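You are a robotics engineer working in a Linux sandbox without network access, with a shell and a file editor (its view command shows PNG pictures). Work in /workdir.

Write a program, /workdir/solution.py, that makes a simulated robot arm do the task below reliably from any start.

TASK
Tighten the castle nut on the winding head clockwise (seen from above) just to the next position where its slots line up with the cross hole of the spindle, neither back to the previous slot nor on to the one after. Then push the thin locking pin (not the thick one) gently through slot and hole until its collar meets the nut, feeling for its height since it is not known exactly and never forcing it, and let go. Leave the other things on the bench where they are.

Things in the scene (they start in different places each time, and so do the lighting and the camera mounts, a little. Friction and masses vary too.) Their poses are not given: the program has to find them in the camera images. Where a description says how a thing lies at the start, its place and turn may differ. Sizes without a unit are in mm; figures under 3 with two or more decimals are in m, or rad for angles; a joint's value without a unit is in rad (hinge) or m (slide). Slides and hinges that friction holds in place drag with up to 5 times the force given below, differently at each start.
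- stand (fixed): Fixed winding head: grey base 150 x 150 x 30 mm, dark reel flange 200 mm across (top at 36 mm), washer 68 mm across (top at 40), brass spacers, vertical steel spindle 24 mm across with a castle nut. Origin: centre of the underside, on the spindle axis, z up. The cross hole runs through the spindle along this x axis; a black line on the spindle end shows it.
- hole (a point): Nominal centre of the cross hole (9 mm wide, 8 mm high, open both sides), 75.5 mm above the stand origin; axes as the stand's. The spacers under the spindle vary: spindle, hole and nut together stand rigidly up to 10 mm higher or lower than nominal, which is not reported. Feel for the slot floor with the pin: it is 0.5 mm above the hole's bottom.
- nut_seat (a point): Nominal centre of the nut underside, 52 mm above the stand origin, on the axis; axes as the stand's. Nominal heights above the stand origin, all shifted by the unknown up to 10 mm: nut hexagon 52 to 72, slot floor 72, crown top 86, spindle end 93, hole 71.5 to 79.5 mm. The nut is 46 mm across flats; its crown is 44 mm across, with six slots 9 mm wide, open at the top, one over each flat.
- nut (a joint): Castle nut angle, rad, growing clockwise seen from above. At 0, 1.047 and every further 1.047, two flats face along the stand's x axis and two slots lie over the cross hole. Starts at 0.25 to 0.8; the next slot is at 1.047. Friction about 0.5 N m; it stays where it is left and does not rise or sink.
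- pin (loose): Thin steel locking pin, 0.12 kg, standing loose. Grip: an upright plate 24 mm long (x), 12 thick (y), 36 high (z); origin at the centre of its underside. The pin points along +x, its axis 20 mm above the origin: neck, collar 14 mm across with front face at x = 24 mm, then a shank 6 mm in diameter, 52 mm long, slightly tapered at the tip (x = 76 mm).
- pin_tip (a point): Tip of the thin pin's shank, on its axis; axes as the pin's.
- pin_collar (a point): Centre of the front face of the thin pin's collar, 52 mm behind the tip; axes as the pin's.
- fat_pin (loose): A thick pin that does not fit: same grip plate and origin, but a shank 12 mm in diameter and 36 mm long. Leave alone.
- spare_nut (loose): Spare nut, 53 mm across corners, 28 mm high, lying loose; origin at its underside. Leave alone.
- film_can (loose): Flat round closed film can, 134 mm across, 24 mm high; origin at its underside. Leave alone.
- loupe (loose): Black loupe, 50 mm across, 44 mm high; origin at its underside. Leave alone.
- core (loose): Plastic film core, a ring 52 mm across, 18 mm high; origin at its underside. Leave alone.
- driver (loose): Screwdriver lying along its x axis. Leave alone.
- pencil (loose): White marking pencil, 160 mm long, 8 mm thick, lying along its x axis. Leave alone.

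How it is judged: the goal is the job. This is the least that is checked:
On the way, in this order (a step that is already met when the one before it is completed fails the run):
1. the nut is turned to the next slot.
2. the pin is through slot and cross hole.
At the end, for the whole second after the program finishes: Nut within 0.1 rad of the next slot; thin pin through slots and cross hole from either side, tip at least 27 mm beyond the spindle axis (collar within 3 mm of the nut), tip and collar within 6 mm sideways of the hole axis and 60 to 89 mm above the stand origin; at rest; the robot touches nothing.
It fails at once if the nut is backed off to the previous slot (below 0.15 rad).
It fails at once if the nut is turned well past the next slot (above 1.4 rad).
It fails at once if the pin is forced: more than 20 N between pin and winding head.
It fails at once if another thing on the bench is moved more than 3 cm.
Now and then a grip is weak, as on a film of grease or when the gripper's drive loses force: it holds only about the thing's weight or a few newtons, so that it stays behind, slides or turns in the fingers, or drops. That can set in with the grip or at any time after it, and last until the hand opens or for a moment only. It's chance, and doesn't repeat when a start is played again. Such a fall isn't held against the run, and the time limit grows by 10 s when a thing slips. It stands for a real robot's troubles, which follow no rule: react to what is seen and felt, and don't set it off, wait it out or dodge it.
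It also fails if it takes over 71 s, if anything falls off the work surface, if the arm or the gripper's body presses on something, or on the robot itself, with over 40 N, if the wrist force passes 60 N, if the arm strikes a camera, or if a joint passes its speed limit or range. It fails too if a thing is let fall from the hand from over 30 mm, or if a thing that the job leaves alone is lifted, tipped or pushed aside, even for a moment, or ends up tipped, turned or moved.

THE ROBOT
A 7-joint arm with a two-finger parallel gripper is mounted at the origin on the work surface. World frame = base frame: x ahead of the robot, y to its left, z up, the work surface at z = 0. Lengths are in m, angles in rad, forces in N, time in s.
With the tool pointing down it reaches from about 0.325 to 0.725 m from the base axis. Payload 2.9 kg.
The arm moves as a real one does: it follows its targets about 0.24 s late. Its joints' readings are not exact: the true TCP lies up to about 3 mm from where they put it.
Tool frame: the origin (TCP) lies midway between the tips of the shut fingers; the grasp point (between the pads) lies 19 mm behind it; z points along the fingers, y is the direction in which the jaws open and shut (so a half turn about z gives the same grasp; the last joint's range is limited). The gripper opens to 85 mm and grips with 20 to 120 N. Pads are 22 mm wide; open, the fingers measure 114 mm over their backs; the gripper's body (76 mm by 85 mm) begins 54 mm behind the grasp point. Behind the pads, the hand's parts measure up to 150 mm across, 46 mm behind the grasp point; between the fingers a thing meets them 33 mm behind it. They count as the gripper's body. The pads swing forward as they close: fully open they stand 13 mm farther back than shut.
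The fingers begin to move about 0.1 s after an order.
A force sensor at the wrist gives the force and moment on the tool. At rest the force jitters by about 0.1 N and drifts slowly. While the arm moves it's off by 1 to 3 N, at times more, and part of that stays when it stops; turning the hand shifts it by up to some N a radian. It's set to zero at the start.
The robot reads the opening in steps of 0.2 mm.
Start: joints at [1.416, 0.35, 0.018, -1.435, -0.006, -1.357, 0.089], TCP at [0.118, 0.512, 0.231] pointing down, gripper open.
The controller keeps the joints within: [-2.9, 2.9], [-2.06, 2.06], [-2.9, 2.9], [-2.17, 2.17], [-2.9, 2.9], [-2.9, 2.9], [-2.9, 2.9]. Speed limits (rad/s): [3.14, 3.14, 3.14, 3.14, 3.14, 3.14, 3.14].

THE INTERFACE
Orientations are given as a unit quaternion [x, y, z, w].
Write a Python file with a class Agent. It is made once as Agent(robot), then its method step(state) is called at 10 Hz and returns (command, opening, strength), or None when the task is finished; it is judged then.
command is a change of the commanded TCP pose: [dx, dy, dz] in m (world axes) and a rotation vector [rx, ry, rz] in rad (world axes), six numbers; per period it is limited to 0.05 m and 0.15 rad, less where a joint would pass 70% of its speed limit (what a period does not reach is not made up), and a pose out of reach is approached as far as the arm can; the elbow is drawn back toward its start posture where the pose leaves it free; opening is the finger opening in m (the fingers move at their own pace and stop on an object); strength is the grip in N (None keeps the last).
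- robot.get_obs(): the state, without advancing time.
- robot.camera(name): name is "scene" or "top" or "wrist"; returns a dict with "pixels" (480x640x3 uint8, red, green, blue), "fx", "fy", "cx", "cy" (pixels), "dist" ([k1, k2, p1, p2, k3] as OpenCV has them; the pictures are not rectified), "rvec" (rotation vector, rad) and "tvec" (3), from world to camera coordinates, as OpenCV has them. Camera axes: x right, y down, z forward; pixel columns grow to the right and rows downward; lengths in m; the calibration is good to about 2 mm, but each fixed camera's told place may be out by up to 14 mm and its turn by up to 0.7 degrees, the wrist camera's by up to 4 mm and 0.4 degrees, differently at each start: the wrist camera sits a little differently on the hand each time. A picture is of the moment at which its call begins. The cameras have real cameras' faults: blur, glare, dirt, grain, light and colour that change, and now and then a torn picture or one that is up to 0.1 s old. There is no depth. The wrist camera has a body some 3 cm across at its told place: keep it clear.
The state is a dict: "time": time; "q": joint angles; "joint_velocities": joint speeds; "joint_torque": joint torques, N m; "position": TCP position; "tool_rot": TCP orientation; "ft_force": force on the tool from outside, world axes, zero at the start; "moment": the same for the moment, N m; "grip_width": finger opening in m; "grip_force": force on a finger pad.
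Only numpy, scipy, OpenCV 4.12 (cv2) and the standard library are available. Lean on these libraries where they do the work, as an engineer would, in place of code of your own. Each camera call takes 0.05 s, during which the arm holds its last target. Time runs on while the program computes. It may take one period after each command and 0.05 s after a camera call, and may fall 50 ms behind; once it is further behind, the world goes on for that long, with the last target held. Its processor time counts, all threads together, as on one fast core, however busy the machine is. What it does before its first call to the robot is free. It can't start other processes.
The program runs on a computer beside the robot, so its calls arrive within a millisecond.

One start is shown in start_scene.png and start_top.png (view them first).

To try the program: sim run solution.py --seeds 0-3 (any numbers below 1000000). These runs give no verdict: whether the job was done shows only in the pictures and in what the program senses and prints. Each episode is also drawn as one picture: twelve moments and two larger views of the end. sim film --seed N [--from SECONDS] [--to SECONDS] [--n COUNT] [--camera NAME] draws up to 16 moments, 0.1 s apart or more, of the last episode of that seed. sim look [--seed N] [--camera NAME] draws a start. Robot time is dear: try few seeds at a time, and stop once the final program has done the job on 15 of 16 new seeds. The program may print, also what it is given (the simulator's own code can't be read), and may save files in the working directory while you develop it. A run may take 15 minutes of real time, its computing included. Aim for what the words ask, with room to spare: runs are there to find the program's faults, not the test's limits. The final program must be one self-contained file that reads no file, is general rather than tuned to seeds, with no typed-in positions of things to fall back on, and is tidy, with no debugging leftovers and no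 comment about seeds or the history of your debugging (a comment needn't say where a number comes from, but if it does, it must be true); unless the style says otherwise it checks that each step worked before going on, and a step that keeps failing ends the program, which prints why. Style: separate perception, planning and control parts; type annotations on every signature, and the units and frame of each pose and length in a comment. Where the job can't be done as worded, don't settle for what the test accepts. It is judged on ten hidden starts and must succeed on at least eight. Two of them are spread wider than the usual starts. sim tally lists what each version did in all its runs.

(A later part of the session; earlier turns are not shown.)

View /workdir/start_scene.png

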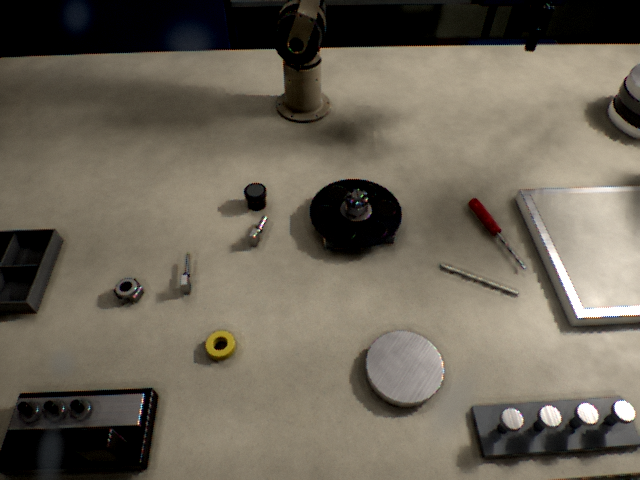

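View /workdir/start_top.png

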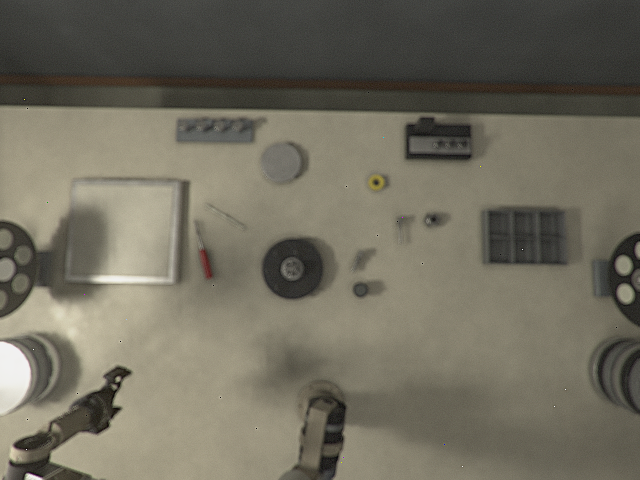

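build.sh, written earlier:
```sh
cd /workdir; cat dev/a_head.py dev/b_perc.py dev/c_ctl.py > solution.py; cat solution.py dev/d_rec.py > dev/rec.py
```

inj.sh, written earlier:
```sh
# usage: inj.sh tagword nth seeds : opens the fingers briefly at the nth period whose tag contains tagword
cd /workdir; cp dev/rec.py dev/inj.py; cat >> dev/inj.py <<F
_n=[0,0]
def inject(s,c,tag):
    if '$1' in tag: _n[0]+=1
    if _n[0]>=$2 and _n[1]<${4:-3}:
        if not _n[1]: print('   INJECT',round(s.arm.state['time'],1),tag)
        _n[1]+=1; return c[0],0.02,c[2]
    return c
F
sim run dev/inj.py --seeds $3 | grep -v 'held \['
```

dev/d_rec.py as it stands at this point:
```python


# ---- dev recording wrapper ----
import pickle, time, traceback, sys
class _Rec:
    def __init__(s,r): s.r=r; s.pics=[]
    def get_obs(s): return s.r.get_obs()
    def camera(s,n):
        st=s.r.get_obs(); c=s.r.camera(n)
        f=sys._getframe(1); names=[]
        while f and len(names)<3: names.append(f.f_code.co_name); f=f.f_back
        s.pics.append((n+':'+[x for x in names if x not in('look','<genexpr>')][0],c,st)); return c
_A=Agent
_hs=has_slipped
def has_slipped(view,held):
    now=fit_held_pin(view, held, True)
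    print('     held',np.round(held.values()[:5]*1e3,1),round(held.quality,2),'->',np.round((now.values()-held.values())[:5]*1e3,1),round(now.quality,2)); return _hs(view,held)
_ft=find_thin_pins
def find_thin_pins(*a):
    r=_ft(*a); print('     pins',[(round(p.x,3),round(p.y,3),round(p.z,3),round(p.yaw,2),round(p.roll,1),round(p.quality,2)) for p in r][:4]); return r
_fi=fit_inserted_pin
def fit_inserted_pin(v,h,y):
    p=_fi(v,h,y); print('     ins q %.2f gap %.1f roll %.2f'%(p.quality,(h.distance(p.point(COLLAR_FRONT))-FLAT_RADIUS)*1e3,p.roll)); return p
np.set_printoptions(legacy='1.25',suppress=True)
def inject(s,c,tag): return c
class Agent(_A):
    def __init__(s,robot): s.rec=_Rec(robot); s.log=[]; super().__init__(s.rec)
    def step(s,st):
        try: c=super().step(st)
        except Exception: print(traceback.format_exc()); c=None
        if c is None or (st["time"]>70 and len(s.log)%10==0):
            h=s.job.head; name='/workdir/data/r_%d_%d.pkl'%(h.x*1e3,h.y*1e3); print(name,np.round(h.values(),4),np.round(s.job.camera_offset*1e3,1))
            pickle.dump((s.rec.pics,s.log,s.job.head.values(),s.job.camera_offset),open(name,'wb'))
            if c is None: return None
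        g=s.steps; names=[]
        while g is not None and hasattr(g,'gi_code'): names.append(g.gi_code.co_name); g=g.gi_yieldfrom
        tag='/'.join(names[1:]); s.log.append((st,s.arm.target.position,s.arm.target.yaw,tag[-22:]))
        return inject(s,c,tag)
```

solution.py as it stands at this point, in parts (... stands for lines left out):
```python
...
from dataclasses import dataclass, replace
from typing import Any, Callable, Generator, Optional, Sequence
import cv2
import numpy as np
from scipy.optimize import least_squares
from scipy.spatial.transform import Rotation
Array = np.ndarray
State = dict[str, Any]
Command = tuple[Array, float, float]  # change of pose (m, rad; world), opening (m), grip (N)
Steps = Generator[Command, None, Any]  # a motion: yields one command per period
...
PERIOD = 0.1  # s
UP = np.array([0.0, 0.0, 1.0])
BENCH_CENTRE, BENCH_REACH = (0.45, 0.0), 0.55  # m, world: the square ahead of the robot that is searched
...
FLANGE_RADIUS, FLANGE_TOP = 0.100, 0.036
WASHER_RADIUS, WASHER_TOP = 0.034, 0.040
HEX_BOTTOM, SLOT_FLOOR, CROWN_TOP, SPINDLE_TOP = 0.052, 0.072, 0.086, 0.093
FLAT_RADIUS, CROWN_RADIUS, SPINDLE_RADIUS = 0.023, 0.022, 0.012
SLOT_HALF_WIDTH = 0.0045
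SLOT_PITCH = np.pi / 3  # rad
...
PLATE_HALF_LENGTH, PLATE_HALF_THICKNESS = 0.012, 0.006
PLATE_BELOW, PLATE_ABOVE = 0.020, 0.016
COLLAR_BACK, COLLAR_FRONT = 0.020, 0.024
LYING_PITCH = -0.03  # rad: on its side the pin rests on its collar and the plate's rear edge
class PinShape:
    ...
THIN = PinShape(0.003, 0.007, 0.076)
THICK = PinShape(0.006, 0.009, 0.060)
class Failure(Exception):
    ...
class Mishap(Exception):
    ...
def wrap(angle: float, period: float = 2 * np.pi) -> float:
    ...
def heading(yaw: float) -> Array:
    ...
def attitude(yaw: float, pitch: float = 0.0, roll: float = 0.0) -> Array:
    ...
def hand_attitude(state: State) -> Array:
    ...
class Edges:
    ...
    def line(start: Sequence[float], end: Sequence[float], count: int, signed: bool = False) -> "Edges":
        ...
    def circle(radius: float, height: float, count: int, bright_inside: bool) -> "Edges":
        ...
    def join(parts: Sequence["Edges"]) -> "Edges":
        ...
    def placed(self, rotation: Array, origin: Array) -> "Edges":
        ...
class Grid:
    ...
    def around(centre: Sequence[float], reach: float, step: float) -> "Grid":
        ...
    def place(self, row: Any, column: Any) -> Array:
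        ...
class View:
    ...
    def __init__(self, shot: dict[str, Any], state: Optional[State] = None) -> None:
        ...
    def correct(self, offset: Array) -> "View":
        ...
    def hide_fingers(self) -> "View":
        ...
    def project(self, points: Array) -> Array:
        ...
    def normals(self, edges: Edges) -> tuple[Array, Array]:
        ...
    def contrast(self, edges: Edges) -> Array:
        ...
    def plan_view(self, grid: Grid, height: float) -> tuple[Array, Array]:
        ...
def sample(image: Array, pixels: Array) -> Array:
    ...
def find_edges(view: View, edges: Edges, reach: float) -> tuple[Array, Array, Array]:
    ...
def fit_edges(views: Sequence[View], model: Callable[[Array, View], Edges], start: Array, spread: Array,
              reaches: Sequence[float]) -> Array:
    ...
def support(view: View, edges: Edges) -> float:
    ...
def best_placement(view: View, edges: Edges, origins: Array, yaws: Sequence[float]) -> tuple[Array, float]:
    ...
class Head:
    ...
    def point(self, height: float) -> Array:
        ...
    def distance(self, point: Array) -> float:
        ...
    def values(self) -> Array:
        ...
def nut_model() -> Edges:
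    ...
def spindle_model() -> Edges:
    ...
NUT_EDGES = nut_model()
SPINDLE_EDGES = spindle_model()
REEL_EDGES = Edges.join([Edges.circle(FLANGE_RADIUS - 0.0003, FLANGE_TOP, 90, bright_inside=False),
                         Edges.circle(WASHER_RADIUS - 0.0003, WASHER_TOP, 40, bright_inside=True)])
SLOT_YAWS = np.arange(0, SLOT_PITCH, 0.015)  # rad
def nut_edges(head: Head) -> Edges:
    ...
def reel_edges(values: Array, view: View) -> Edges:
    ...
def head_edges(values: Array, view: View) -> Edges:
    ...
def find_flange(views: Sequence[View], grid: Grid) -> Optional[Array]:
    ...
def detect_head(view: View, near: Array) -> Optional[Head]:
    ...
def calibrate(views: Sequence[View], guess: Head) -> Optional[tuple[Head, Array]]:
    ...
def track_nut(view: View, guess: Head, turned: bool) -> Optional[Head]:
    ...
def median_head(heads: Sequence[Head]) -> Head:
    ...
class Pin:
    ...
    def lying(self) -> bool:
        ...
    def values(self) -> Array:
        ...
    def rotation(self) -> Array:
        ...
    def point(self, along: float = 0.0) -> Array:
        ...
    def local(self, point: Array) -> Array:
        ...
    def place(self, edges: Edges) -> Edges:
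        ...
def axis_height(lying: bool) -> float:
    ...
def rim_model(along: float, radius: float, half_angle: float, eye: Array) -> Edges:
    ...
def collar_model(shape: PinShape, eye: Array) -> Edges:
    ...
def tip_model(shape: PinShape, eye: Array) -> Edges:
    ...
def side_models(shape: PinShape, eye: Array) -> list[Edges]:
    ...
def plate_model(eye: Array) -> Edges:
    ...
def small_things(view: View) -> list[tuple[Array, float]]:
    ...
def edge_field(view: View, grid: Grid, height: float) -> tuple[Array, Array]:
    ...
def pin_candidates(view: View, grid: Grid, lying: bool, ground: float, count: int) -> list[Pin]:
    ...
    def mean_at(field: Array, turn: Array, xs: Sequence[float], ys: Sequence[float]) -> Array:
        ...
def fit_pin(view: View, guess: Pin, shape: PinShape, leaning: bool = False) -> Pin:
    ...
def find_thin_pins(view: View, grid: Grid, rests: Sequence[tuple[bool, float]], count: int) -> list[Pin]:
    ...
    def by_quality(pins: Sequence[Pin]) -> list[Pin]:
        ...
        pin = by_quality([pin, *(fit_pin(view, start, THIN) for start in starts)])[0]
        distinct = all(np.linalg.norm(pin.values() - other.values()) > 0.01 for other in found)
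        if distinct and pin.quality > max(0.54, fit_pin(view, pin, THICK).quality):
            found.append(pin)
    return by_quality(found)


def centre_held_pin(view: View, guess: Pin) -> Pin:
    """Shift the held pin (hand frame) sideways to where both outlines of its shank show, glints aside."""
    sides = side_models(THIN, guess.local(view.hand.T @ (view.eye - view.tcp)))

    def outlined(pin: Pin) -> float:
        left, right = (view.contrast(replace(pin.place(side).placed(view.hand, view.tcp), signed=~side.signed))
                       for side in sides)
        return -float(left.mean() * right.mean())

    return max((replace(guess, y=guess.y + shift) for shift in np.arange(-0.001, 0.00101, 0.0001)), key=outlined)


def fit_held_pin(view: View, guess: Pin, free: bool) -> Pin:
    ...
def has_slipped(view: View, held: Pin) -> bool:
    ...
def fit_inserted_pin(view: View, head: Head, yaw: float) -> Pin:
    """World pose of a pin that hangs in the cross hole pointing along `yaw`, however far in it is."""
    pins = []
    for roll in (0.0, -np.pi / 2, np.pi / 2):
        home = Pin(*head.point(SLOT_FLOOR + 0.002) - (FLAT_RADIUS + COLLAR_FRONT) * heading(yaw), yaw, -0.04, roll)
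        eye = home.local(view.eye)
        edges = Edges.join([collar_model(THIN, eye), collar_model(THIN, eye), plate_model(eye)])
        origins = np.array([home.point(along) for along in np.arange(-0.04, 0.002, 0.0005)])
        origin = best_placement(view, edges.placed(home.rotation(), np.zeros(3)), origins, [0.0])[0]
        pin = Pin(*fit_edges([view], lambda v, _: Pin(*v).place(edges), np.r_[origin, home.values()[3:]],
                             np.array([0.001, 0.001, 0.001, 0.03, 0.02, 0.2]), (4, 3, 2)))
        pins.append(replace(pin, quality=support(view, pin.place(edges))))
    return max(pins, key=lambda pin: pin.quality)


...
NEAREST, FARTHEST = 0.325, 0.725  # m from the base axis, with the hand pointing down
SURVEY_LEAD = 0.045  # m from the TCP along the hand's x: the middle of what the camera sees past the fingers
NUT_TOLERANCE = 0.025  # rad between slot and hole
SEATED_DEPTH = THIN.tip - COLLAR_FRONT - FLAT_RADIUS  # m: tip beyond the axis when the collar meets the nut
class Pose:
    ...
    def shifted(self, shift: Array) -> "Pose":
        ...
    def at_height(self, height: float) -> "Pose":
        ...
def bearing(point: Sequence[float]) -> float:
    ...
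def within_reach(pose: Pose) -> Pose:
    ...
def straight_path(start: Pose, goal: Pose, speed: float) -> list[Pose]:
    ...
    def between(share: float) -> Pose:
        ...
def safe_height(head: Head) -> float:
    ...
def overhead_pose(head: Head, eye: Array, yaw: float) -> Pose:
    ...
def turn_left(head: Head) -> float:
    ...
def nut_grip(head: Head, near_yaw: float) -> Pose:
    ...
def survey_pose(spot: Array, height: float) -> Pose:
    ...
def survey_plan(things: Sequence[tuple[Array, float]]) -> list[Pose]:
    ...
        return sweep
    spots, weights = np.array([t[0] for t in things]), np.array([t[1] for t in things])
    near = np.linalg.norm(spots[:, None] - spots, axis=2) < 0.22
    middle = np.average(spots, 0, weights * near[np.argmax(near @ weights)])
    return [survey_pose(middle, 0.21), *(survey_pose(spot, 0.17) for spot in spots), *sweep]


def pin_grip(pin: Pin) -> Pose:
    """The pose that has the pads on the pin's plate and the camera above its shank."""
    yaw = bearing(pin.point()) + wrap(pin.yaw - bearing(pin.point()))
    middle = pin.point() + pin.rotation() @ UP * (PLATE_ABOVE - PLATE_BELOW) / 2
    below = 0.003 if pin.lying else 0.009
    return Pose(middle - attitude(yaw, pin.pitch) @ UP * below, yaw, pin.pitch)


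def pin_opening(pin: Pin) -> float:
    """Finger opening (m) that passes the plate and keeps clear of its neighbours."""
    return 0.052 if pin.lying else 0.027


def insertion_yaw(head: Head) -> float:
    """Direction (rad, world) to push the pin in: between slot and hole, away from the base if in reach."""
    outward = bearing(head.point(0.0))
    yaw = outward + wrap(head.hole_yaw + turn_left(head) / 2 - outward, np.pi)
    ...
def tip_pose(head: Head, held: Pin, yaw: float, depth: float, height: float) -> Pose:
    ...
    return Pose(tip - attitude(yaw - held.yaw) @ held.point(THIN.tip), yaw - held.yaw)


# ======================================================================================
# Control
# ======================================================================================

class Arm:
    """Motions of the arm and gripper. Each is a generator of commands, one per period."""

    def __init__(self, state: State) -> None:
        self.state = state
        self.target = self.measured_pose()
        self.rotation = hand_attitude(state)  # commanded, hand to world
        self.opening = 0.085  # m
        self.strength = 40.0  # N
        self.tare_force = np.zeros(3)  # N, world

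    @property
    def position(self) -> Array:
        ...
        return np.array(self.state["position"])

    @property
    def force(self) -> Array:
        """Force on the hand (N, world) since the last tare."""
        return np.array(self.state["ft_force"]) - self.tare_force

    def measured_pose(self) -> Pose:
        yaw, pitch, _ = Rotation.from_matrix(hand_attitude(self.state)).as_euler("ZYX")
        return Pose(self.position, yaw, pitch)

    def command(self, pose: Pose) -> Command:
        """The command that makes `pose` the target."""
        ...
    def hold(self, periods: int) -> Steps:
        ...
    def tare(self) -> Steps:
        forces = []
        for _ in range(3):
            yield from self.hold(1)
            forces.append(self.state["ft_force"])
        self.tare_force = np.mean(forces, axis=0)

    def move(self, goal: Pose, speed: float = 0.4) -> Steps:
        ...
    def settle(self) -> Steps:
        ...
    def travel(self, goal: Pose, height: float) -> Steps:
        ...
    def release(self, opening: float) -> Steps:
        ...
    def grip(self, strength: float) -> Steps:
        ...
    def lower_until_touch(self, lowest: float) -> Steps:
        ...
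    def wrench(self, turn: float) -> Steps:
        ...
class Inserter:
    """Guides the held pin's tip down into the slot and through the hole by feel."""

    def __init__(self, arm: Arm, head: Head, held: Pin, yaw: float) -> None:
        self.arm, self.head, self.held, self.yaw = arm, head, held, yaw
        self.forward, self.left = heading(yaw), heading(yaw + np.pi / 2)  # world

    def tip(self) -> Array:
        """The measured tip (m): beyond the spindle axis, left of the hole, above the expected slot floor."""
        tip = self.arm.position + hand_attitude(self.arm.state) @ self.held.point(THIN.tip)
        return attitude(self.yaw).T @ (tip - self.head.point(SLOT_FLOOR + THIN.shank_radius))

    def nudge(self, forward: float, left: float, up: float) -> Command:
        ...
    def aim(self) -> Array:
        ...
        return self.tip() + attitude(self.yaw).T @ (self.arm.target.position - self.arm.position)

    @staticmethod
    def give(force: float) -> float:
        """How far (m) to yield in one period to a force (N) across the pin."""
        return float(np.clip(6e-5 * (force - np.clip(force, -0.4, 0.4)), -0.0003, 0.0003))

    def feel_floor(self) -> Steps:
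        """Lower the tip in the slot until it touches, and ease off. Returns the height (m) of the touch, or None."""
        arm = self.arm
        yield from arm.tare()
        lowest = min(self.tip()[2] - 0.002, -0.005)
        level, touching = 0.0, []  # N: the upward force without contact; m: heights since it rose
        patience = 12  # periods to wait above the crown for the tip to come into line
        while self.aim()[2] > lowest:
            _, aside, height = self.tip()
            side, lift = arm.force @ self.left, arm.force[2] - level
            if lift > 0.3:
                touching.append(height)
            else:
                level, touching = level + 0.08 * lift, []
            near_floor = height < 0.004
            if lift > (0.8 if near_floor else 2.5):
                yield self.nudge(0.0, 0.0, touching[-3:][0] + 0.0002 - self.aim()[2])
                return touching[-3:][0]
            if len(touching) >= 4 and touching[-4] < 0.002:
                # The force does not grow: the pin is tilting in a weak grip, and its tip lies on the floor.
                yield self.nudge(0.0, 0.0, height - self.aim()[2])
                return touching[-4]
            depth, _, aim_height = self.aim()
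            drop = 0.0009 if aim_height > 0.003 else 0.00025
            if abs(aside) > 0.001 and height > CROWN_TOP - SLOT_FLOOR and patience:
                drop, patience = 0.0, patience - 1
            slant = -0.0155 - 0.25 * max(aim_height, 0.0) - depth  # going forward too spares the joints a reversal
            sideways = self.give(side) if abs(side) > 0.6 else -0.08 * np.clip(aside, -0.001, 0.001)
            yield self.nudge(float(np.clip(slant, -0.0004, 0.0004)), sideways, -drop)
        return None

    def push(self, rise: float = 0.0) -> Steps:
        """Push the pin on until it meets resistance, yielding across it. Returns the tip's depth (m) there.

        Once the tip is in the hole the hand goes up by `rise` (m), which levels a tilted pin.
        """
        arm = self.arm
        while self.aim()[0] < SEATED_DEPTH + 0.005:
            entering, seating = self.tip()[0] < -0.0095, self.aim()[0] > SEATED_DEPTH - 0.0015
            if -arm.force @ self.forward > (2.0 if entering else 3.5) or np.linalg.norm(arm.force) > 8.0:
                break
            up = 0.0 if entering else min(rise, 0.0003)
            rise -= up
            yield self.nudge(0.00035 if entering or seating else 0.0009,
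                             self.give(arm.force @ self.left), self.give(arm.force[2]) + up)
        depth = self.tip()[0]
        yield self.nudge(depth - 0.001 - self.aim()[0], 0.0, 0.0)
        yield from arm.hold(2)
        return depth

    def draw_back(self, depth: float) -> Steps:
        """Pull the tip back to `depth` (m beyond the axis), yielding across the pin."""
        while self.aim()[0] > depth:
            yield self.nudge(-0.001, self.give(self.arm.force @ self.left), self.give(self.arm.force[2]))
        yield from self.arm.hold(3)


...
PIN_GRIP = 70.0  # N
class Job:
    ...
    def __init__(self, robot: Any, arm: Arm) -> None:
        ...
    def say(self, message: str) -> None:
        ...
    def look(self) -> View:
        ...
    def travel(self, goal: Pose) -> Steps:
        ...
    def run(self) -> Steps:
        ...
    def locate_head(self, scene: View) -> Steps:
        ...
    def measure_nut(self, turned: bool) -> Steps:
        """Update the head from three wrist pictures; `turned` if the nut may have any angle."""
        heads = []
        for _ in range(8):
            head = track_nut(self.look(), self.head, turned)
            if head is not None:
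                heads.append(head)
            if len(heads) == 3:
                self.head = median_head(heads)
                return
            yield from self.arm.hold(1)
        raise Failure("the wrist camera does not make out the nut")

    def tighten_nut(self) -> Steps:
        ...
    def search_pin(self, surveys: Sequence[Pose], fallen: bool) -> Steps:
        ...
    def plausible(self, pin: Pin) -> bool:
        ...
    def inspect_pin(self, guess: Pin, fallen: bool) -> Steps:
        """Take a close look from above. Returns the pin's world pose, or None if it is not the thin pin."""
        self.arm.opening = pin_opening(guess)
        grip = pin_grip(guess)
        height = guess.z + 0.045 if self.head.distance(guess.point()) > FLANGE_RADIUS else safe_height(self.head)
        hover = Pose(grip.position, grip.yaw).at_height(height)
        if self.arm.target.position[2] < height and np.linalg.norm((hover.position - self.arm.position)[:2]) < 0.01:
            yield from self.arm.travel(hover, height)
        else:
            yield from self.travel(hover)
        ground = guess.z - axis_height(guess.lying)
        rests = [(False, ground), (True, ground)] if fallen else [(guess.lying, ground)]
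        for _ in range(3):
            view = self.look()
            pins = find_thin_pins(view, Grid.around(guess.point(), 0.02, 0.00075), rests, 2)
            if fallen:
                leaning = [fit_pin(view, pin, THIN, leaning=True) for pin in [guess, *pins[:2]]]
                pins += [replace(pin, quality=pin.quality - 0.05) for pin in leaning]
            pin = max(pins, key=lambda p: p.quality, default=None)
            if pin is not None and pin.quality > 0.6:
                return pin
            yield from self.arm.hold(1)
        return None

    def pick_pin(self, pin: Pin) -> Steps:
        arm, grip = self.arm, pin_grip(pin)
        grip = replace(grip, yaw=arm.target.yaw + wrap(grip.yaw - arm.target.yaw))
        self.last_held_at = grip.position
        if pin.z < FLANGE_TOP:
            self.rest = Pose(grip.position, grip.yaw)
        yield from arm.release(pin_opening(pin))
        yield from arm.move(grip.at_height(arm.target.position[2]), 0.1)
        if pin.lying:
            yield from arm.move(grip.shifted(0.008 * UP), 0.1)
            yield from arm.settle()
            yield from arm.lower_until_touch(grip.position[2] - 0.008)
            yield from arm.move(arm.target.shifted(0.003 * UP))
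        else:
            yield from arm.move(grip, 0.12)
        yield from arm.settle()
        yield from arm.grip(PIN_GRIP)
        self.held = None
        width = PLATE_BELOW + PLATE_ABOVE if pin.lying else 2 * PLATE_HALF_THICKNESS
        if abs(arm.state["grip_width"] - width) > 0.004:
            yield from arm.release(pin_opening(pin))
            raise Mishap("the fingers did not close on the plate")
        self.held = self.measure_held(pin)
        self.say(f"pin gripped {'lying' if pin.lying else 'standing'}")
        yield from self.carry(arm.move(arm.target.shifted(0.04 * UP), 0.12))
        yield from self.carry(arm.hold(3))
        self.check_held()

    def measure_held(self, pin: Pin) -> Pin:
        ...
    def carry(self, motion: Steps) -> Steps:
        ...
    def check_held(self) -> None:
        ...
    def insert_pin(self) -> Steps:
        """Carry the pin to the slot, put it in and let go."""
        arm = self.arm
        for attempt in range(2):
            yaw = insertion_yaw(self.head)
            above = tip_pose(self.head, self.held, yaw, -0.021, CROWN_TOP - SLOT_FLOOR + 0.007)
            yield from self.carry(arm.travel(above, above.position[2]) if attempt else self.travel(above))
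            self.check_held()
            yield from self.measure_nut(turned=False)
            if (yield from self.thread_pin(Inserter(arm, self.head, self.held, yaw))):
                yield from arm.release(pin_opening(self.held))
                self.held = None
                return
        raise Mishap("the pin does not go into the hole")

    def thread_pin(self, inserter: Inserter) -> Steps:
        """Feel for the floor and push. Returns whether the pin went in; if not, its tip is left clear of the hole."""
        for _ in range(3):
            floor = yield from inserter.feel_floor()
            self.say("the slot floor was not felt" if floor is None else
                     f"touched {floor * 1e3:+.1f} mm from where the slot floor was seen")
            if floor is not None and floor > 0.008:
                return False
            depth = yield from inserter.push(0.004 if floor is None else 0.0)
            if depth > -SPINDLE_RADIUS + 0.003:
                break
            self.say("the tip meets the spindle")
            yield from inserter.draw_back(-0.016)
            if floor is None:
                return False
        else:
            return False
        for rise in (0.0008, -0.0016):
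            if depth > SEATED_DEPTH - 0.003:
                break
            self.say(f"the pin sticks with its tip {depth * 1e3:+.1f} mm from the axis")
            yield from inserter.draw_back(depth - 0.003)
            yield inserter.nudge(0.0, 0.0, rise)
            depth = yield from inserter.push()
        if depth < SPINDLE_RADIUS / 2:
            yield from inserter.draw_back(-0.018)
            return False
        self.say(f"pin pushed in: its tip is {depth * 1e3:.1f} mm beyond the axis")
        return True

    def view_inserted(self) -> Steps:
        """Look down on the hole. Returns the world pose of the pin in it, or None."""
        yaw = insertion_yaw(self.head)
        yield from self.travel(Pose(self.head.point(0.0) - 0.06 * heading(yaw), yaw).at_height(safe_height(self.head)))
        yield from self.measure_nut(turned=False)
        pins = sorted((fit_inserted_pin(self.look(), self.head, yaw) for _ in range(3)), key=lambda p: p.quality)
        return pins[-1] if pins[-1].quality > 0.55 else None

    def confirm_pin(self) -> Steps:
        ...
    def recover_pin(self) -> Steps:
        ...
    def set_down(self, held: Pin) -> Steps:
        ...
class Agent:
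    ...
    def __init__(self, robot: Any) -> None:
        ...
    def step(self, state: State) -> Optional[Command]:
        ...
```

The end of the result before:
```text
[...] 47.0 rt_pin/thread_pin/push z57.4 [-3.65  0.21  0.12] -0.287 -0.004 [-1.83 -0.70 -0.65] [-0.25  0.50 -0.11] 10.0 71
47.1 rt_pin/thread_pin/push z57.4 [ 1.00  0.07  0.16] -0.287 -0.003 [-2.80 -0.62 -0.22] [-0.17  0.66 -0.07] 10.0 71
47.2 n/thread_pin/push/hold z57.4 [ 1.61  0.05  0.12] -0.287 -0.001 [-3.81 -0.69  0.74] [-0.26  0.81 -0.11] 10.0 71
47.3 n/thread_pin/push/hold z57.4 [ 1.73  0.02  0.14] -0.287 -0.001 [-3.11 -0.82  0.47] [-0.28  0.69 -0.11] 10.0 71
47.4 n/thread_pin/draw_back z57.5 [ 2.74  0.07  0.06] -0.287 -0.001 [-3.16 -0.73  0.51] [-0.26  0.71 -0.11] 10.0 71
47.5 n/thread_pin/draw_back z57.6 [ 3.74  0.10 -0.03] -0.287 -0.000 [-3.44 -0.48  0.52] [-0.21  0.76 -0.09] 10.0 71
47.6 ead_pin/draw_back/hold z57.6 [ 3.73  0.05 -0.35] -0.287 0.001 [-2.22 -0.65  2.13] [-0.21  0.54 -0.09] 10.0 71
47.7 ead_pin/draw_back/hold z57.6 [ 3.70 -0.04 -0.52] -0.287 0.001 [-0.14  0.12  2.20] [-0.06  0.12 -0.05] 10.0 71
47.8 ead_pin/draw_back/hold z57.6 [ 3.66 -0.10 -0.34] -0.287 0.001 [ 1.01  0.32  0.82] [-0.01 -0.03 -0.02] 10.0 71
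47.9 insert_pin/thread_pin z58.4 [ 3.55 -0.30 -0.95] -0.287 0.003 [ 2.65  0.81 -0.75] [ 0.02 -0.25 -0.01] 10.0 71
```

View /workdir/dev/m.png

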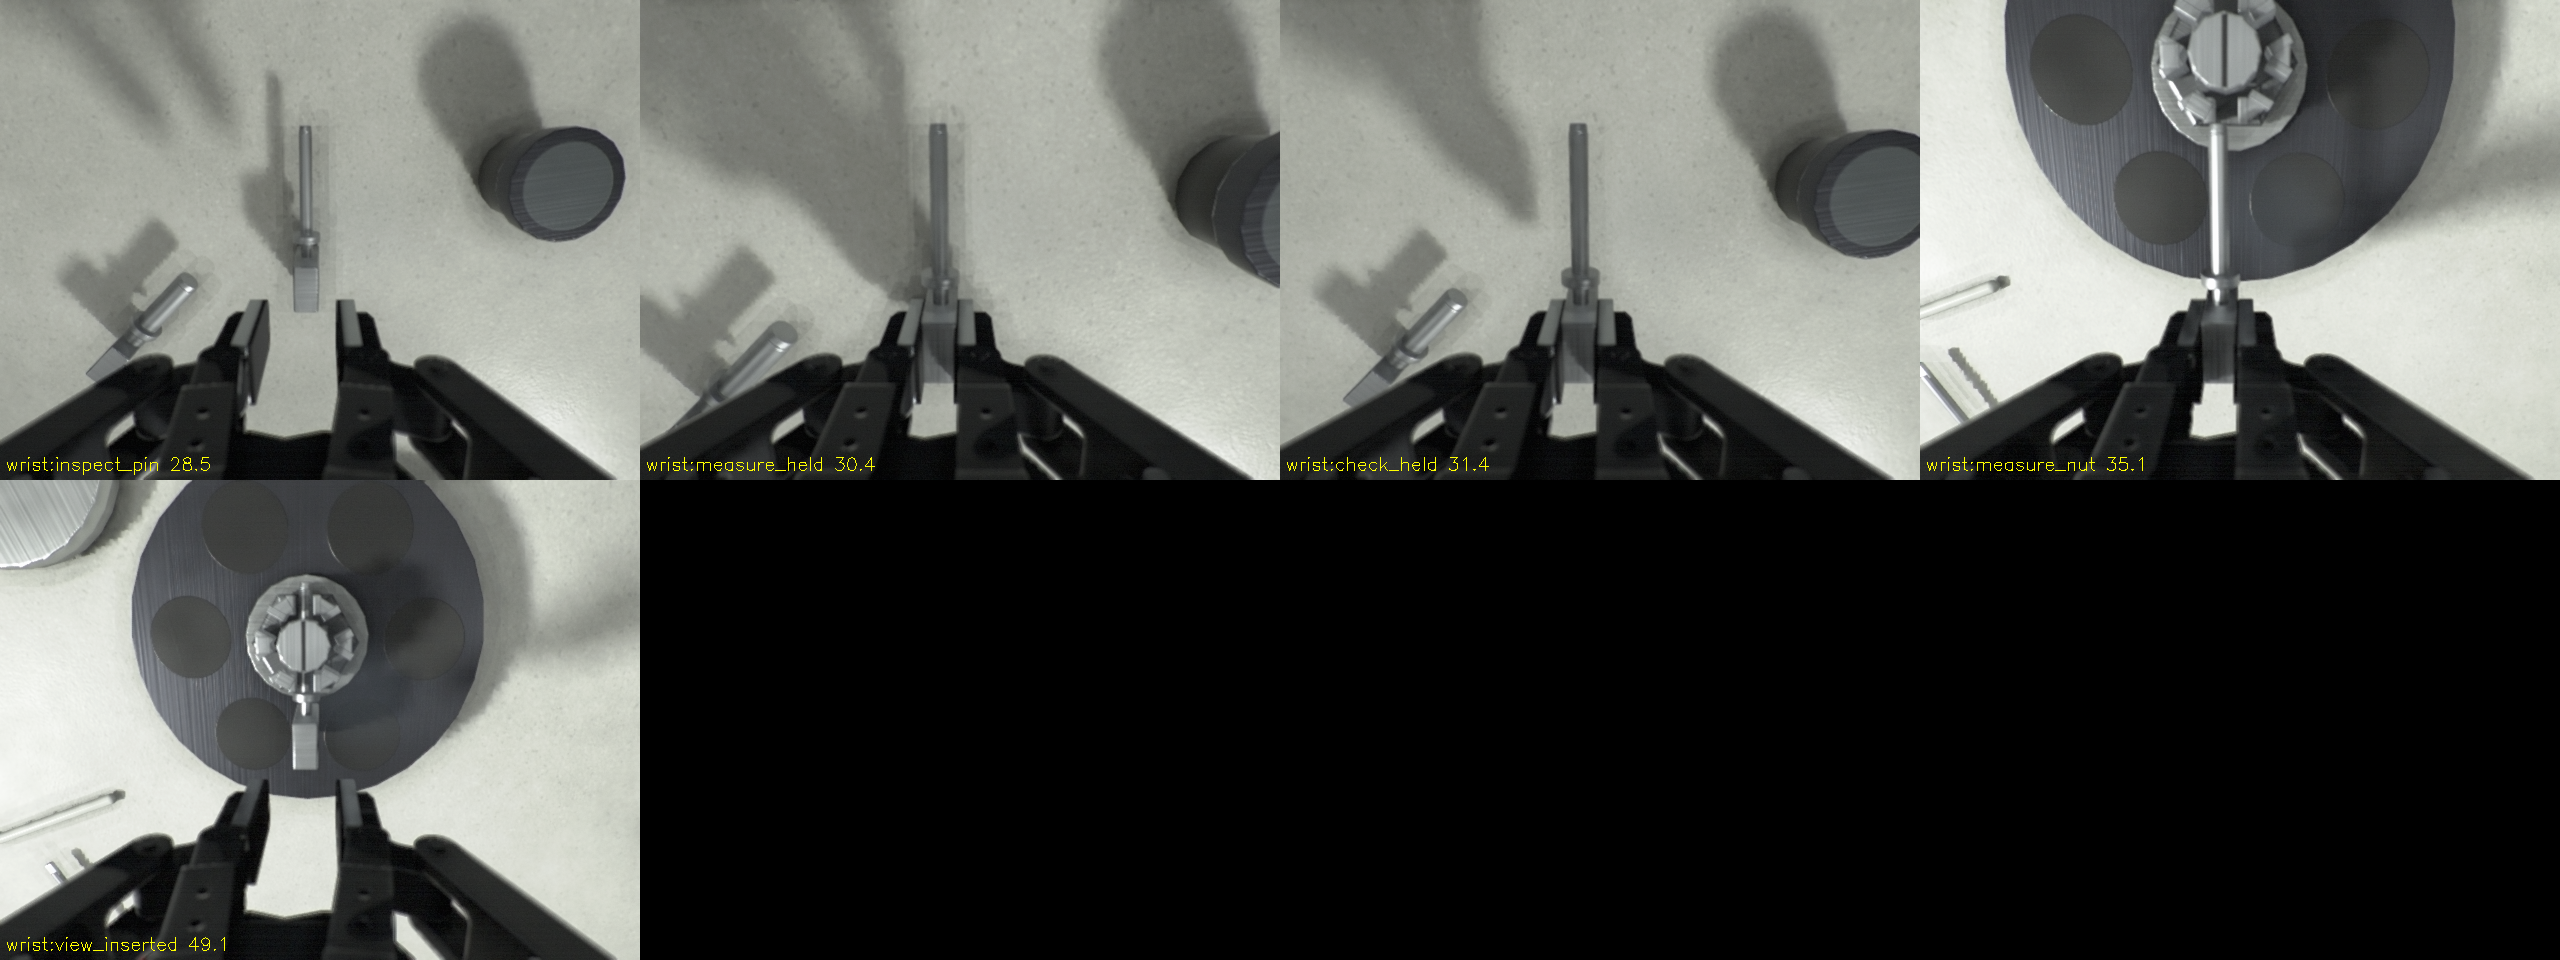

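```bash
cd /workdir; sim film --seed 12 --from 26 --to 58 --n 16 --camera wrist; ls -t pics | head -1
```

```text
picture: /workdir/pics/part_0_12.png
part_0_12.png
```

View /workdir/pics/part_0_12.png

View /workdir/pics/film_18_12.png

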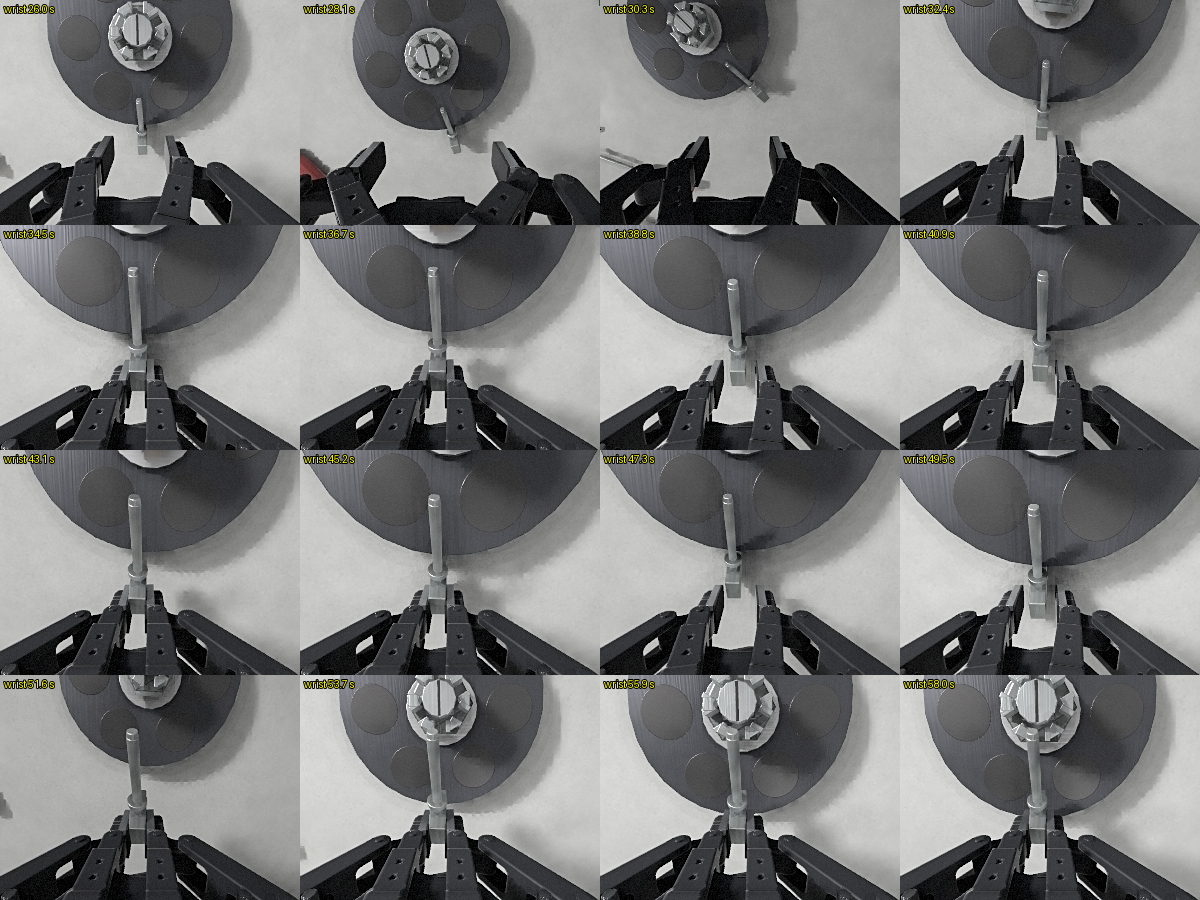

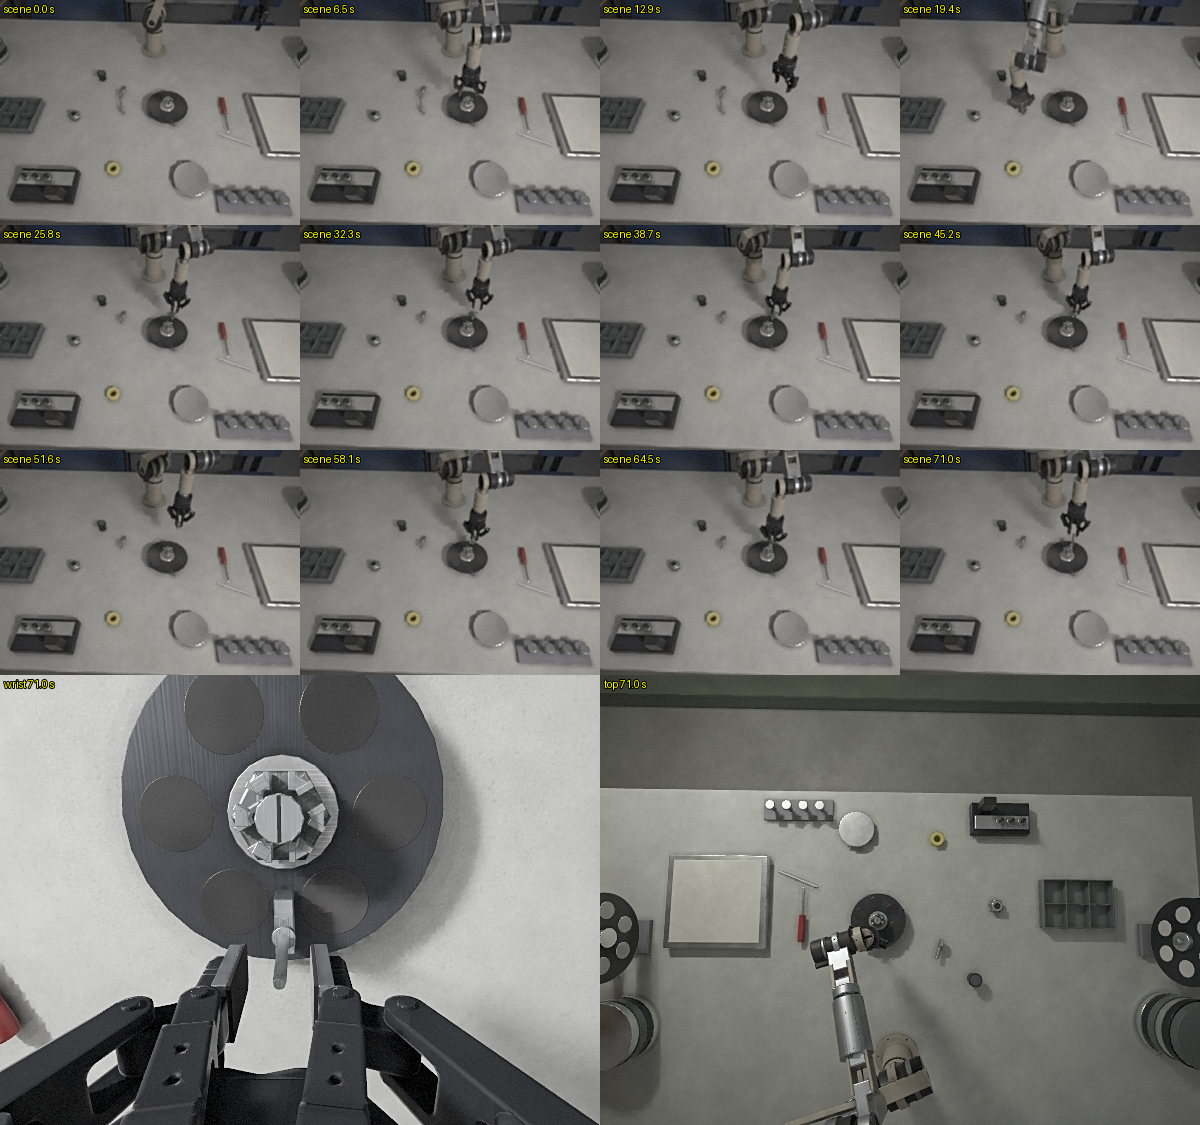

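```bash
cd /workdir; python3 - <<'E'
exec(open('dev/ed.py').read())
rep(D,'(st["time"]>70 and len(s.log)%10==0)','(st["time"]>70.4 and st["time"]%10>0.4 and st["time"]%10<0.65)')
rep(B,"def centre_held_pin(",'''def fit_leaning_pin(view: View, level: Pin) -> Pin:
    """The best fit of a pin that may be propped up at its tip, starting from a fit of it lying level."""
    fits = []
    for pitch in (-0.2, -0.4, -0.6):
        tilted = replace(level, pitch=pitch)
        sight = view.eye - level.point(COLLAR_FRONT)
        collar = level.point(COLLAR_FRONT) - sight / sight[2] * np.sin(pitch) * (COLLAR_FRONT + PLATE_HALF_LENGTH)
        origin = collar - COLLAR_FRONT * tilted.rotation()[:, 0]
        fits.append(fit_pin(view, Pin(*origin, *tilted.values()[3:]), THIN, leaning=True))
    return max(fits, key=lambda pin: pin.quality)


def centre_held_pin(''')
rep(B,"        edges = Edges.join([collar_model(THIN, eye), collar_model(THIN, eye), plate_model(eye)])\n","        collar, plate = collar_model(THIN, eye), plate_model(eye)\n        edges = Edges.join([collar, collar, plate])  # the collar counts double\n")
rep(B,"pins.append(replace(pin, quality=support(view, pin.place(edges))))","pins.append(replace(pin, quality=np.sqrt(support(view, pin.place(collar)) * support(view, pin.place(plate)))))")
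rep(C,"pins[-1].quality > 0.55","pins[-1].quality > 0.62")
rep(C,'''def pin_grip(pin: Pin) -> Pose:
    """The pose that has the pads on the pin's plate and the camera above its shank."""
    yaw = bearing(pin.point()) + wrap(pin.yaw - bearing(pin.point()))
    middle = pin.point() + pin.rotation() @ UP * (PLATE_ABOVE - PLATE_BELOW) / 2
    below = 0.003 if pin.lying else 0.009
    return Pose(middle - attitude(yaw, pin.pitch) @ UP * below, yaw, pin.pitch)
''','''def pin_grip(pin: Pin) -> Pose:
    """The pose that has the pads on the pin's plate and the camera above its shank."""
    yaw = bearing(pin.point()) + wrap(pin.yaw - bearing(pin.point()))
    middle = pin.point() + pin.rotation() @ UP * (PLATE_ABOVE - PLATE_BELOW) / 2
    return Pose(middle - (0.003 if pin.lying else 0.009) * UP, yaw, LYING_PITCH * pin.lying)


def is_leaning(pin: Pin, head: Head) -> bool:
    """Whether a pin at this world pose is propped up on something."""
    over_rim = pin.z < FLANGE_TOP and head.distance(pin.point(THIN.tip)) < FLANGE_RADIUS - 0.015
    return over_rim or abs(pin.pitch) > 0.12
''')
rep(C,'''        self.tare_force = np.zeros(3)  # N, world
''','''        self.tare_force = np.zeros(3)  # N, world
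        self.tare_moment = np.zeros(3)  # N m, world
''')
rep(C,'''    def measured_pose(self)''','''    def moment_about(self, point: Array) -> Array:
        """Moment on the hand (N m, world) since the last tare, about a world point (m)."""
        sensor = self.position + hand_attitude(self.state) @ UP * SENSOR_HEIGHT
        return np.array(self.state["moment"]) - self.tare_moment + np.cross(sensor - point, self.force)

    def measured_pose(self)''')
rep(C,'''        forces = []
        for _ in range(3):
            yield from self.hold(1)
            forces.append(self.state["ft_force"])
        self.tare_force = np.mean(forces, axis=0)
''','''        readings = []
        for _ in range(3):
            yield from self.hold(1)
            readings.append([self.state["ft_force"], self.state["moment"]])
        self.tare_force, self.tare_moment = np.mean(readings, axis=0)
''')
rep(C,'''class Arm:
''','''SENSOR_HEIGHT = 0.187  # m, hand: the force sensor's place, estimated from the moments of known contacts


class Arm:
''')
sub(C,"    def tip(self) -> Array:","    def feel_floor(",'''    def locate(self, position: Array, rotation: Array) -> Array:
        """For a hand pose, the tip (m): beyond the spindle axis, left of the hole, above the expected floor."""
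        tip = position + rotation @ self.held.point(THIN.tip)
        return attitude(self.yaw).T @ (tip - self.head.point(SLOT_FLOOR + THIN.shank_radius))

    def tip(self) -> Array:
        """Where the tip is measured to be."""
        return self.locate(self.arm.position, hand_attitude(self.arm.state))

    def aim(self) -> Array:
        """Where the arm's target puts the tip."""
        return self.locate(self.arm.target.position, self.arm.rotation)

    def nudge(self, forward: float, left: float, up: float, pitch: float = 0.0) -> Command:
        """Shift the target (m) and pitch it (rad), provided that the pin is still between the fingers."""
        if self.arm.state["grip_width"] < PLATE_HALF_THICKNESS:
            raise Mishap("the pin fell from the fingers")
        target = self.arm.target.shifted(forward * self.forward + left * self.left + up * UP)
        return self.arm.command(replace(target, pitch=target.pitch + pitch))

    @staticmethod
    def give(force: float) -> float:
        """How far (m) to yield in one period to a force (N) across the pin."""
        return float(np.clip(6e-5 * (force - np.clip(force, -0.4, 0.4)), -0.0003, 0.0003))

    def slide(self, forward: float, up: float = 0.0) -> Command:
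        """Move along the hole (m), yielding to forces across the pin and to a moment that would jam it."""
        arm, depth = self.arm, self.tip()[0]
        pivot = self.head.point(SLOT_FLOOR + THIN.shank_radius) + min(depth - FLAT_RADIUS, 0.0) / 2 * self.forward
        moment = arm.moment_about(pivot) @ self.left if depth > -SPINDLE_RADIUS else 0.0
        pitch = float(np.clip(0.025 * (moment - np.clip(moment, -0.03, 0.03)), -0.005, 0.005))
        swing = attitude(self.yaw).T @ np.cross(pitch * self.left, arm.position - pivot)
        return self.nudge(forward + swing[0], self.give(arm.force @ self.left),
                          up + swing[2] + self.give(arm.force[2]), pitch)

''')
rep(C,'''            yield self.nudge(0.00035 if entering or seating else 0.0009,
                             self.give(arm.force @ self.left), self.give(arm.force[2]) + up)
''','''            ease = np.clip(1.3 - np.linalg.norm(arm.force) / 3.0, 0.15, 1.0)
            yield self.slide(0.00035 if entering or seating else 0.0009 * ease, up)
''')
rep(C,"            yield self.nudge(-0.001, self.give(self.arm.force @ self.left), self.give(self.arm.force[2]))\n","            yield self.slide(-0.001)\n")
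sub(C,"            if fallen:\n                leaning","            yield from self.arm.hold(1)\n        return None",'''            if fallen:
                tilted = fit_leaning_pin(view, pins[0] if pins else guess)
                pins.append(replace(tilted, quality=tilted.quality - 0.05))
            pin = max(pins, key=lambda p: p.quality, default=None)
            if pin is not None and pin.quality > (0.55 if fallen else 0.6):
                return pin
''')
rep(C,'''        if pin.z < FLANGE_TOP:
            self.rest = Pose(grip.position, grip.yaw)
''','''        leaning = self.rest is not None and is_leaning(pin, self.head)
        if pin.z < FLANGE_TOP and not leaning:
            self.rest = Pose(grip.position, grip.yaw)
''')
rep(C,'''        self.say(f"pin gripped {'lying' if pin.lying else 'standing'}")
''','''        if leaning:
            raise Mishap("the pin was leaning and has to be stood up")
        self.say(f"pin gripped {'lying' if pin.lying else 'standing'}")
''')
sub(C,"        for attempt in range(2):\n            yaw = insertion_yaw","    def view_inserted(",'''        for attempt in range(2):
            yaw = insertion_yaw(self.head)
            above = tip_pose(self.head, self.held, yaw, -0.021, CROWN_TOP - SLOT_FLOOR + 0.007)
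            yield from self.carry(arm.travel(above, above.position[2]) if attempt else self.travel(above))
            self.check_held()
            yield from self.measure_nut(turned=False)
            inserter = Inserter(arm, self.head, self.held, yaw)
            floor = yield from inserter.feel_floor()
            if floor is None or floor < 0.009:
                break
            self.say("the tip touches the crown")
        else:
            raise Mishap("the tip does not find the slot")
        depth = yield from self.enter_hole(inserter, floor)
        for _ in range(2):
            if depth > SEATED_DEPTH - 0.003:
                break
            self.say(f"the pin sticks with its tip {depth * 1e3:+.1f} mm from the axis")
            yield from inserter.draw_back(depth - 0.002)
            depth = yield from inserter.push()
        if depth < (SEATED_DEPTH - 0.003 if floor is None else SPINDLE_RADIUS / 2):
            yield from inserter.draw_back(-0.018)
            raise Mishap("the pin does not go through the hole")
        self.say(f"pin pushed in: its tip is {depth * 1e3:.1f} mm beyond the axis")
        yield from arm.release(pin_opening(self.held))
        self.held = None

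    def enter_hole(self, inserter: Inserter, floor: Optional[float]) -> Steps:
        """Push from a touch at the height `floor` (m), feeling again if the tip misses. Returns its depth (m)."""
        for retries_left in (2, 1, 0):
            if floor is None:
                self.say("the slot floor was not felt: the pin may be tilting in the fingers")
                self.check_held()
            else:
                self.say(f"touched {floor * 1e3:+.1f} mm from where the slot floor was seen")
            depth = yield from inserter.push(0.004 if floor is None else 0.0)
            if depth > 0.003 - SPINDLE_RADIUS:
                return depth
            yield from inserter.draw_back(-0.016)
            if floor is None or not retries_left:
                break
            floor = yield from inserter.feel_floor()
        raise Mishap("the tip does not find the hole")

''')
E
sh dev/build.sh; sh dev/inj.sh feel_floor 6 12-12; sh dev/inj.sh enter_hole/push 22 13-13
```

```text
seed 12: ran (64.38 s, 1.33 s of it while the program computed)
  peaks (forces smoothed over 0.04 s; joint_speed as a share of its limit): {'wrist_N': 20.99, 'joint_speed': 0.49}
  printed:
      5.0 s  the nut is 0.671 rad before the next slot
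     13.1 s  nut turned: the slot is +0.002 rad from the hole
         pins [(0.505, -0.135, 0.02, -2.85, 0.0, 0.75)]
         pins [(0.504, -0.136, 0.02, -2.84, 0.0, 0.66)]
     19.1 s  pin gripped standing
       INJECT 25.0 insert_pin/feel_floor
     25.6 s  the pin fell from the fingers
         ins q 0.38 gap -2.0 roll 0.06
         ins q 0.37 gap -1.4 roll 0.02
         ins q 0.37 gap -1.9 roll 0.06
         pins [(0.361, 0.126, 0.02, -0.3, 0.0, 0.74), (0.361, 0.126, 0.02, -0.31, 0.0, 0.68), (0.356, 0.123, 0.056, -0.29, 0.0, 0.56)]
         pins [(0.354, 0.127, 0.02, -0.34, 0.0, 0.57)]
     34.3 s  the pin was leaning and has to be stood up
         pins [(0.498, -0.139, 0.02, -2.82, 0.0, 0.65), (0.499, -0.14, 0.02, -2.85, 0.0, 0.6)]
     44.7 s  pin gripped standing
     54.0 s  touched -0.3 mm from where the slot floor was seen
     60.9 s  pin pushed in: its tip is 28.5 mm beyond the axis
         ins q 0.91 gap 0.3 roll 0.01
         ins q 0.92 gap 0.2 roll 0.01
         ins q 0.91 gap 0.2 roll 0.00
     62.9 s  the collar is 0.2 mm from the nut, the slot -0.006 rad from the hole
     62.9 s  done
    /workdir/data/r_482_75.pkl [ 0.4821  0.0756 -0.0026  2.7501  0.6496] [-1.6  0.6 -2.2]
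seed 12 drawn, picture: /workdir/pics/film_20_12.png
1 run
seed 13: ran (41.93 s, 0.33 s of it while the program computed)
  peaks (forces smoothed over 0.04 s; joint_speed as a share of its limit): {'wrist_N': 19.47, 'joint_speed': 0.61}
  printed:
      5.1 s  the nut is 0.274 rad before the next slot
     12.9 s  nut turned: the slot is +0.001 rad from the hole
         pins [(0.527, -0.194, 0.02, -2.5, 0.0, 0.83), (0.528, -0.194, 0.02, -2.53, 0.0, 0.8), (0.533, -0.203, 0.02, -2.69, 0.0, 0.56)]
         pins [(0.529, -0.195, 0.02, -2.51, 0.0, 0.72)]
     18.5 s  pin gripped standing
     28.1 s  touched -1.3 mm from where the slot floor was seen
       INJECT 30.2 insert_pin/enter_hole/push
     38.4 s  pin pushed in: its tip is 33.9 mm beyond the axis
         ins q 0.91 gap -0.2 roll -0.01
         ins q 0.91 gap -0.3 roll -0.01
         ins q 0.92 gap -0.3 roll -0.02
     40.4 s  the collar is -0.3 mm from the nut, the slot +0.008 rad from the hole
     40.4 s  done
    /workdir/data/r_580_52.pkl [ 0.5808  0.0527 -0.0071  2.8465  0.7603] [-0.4  3.7 -1.5]
seed 13 drawn, picture: /workdir/pics/film_21_13.png
1 run
```

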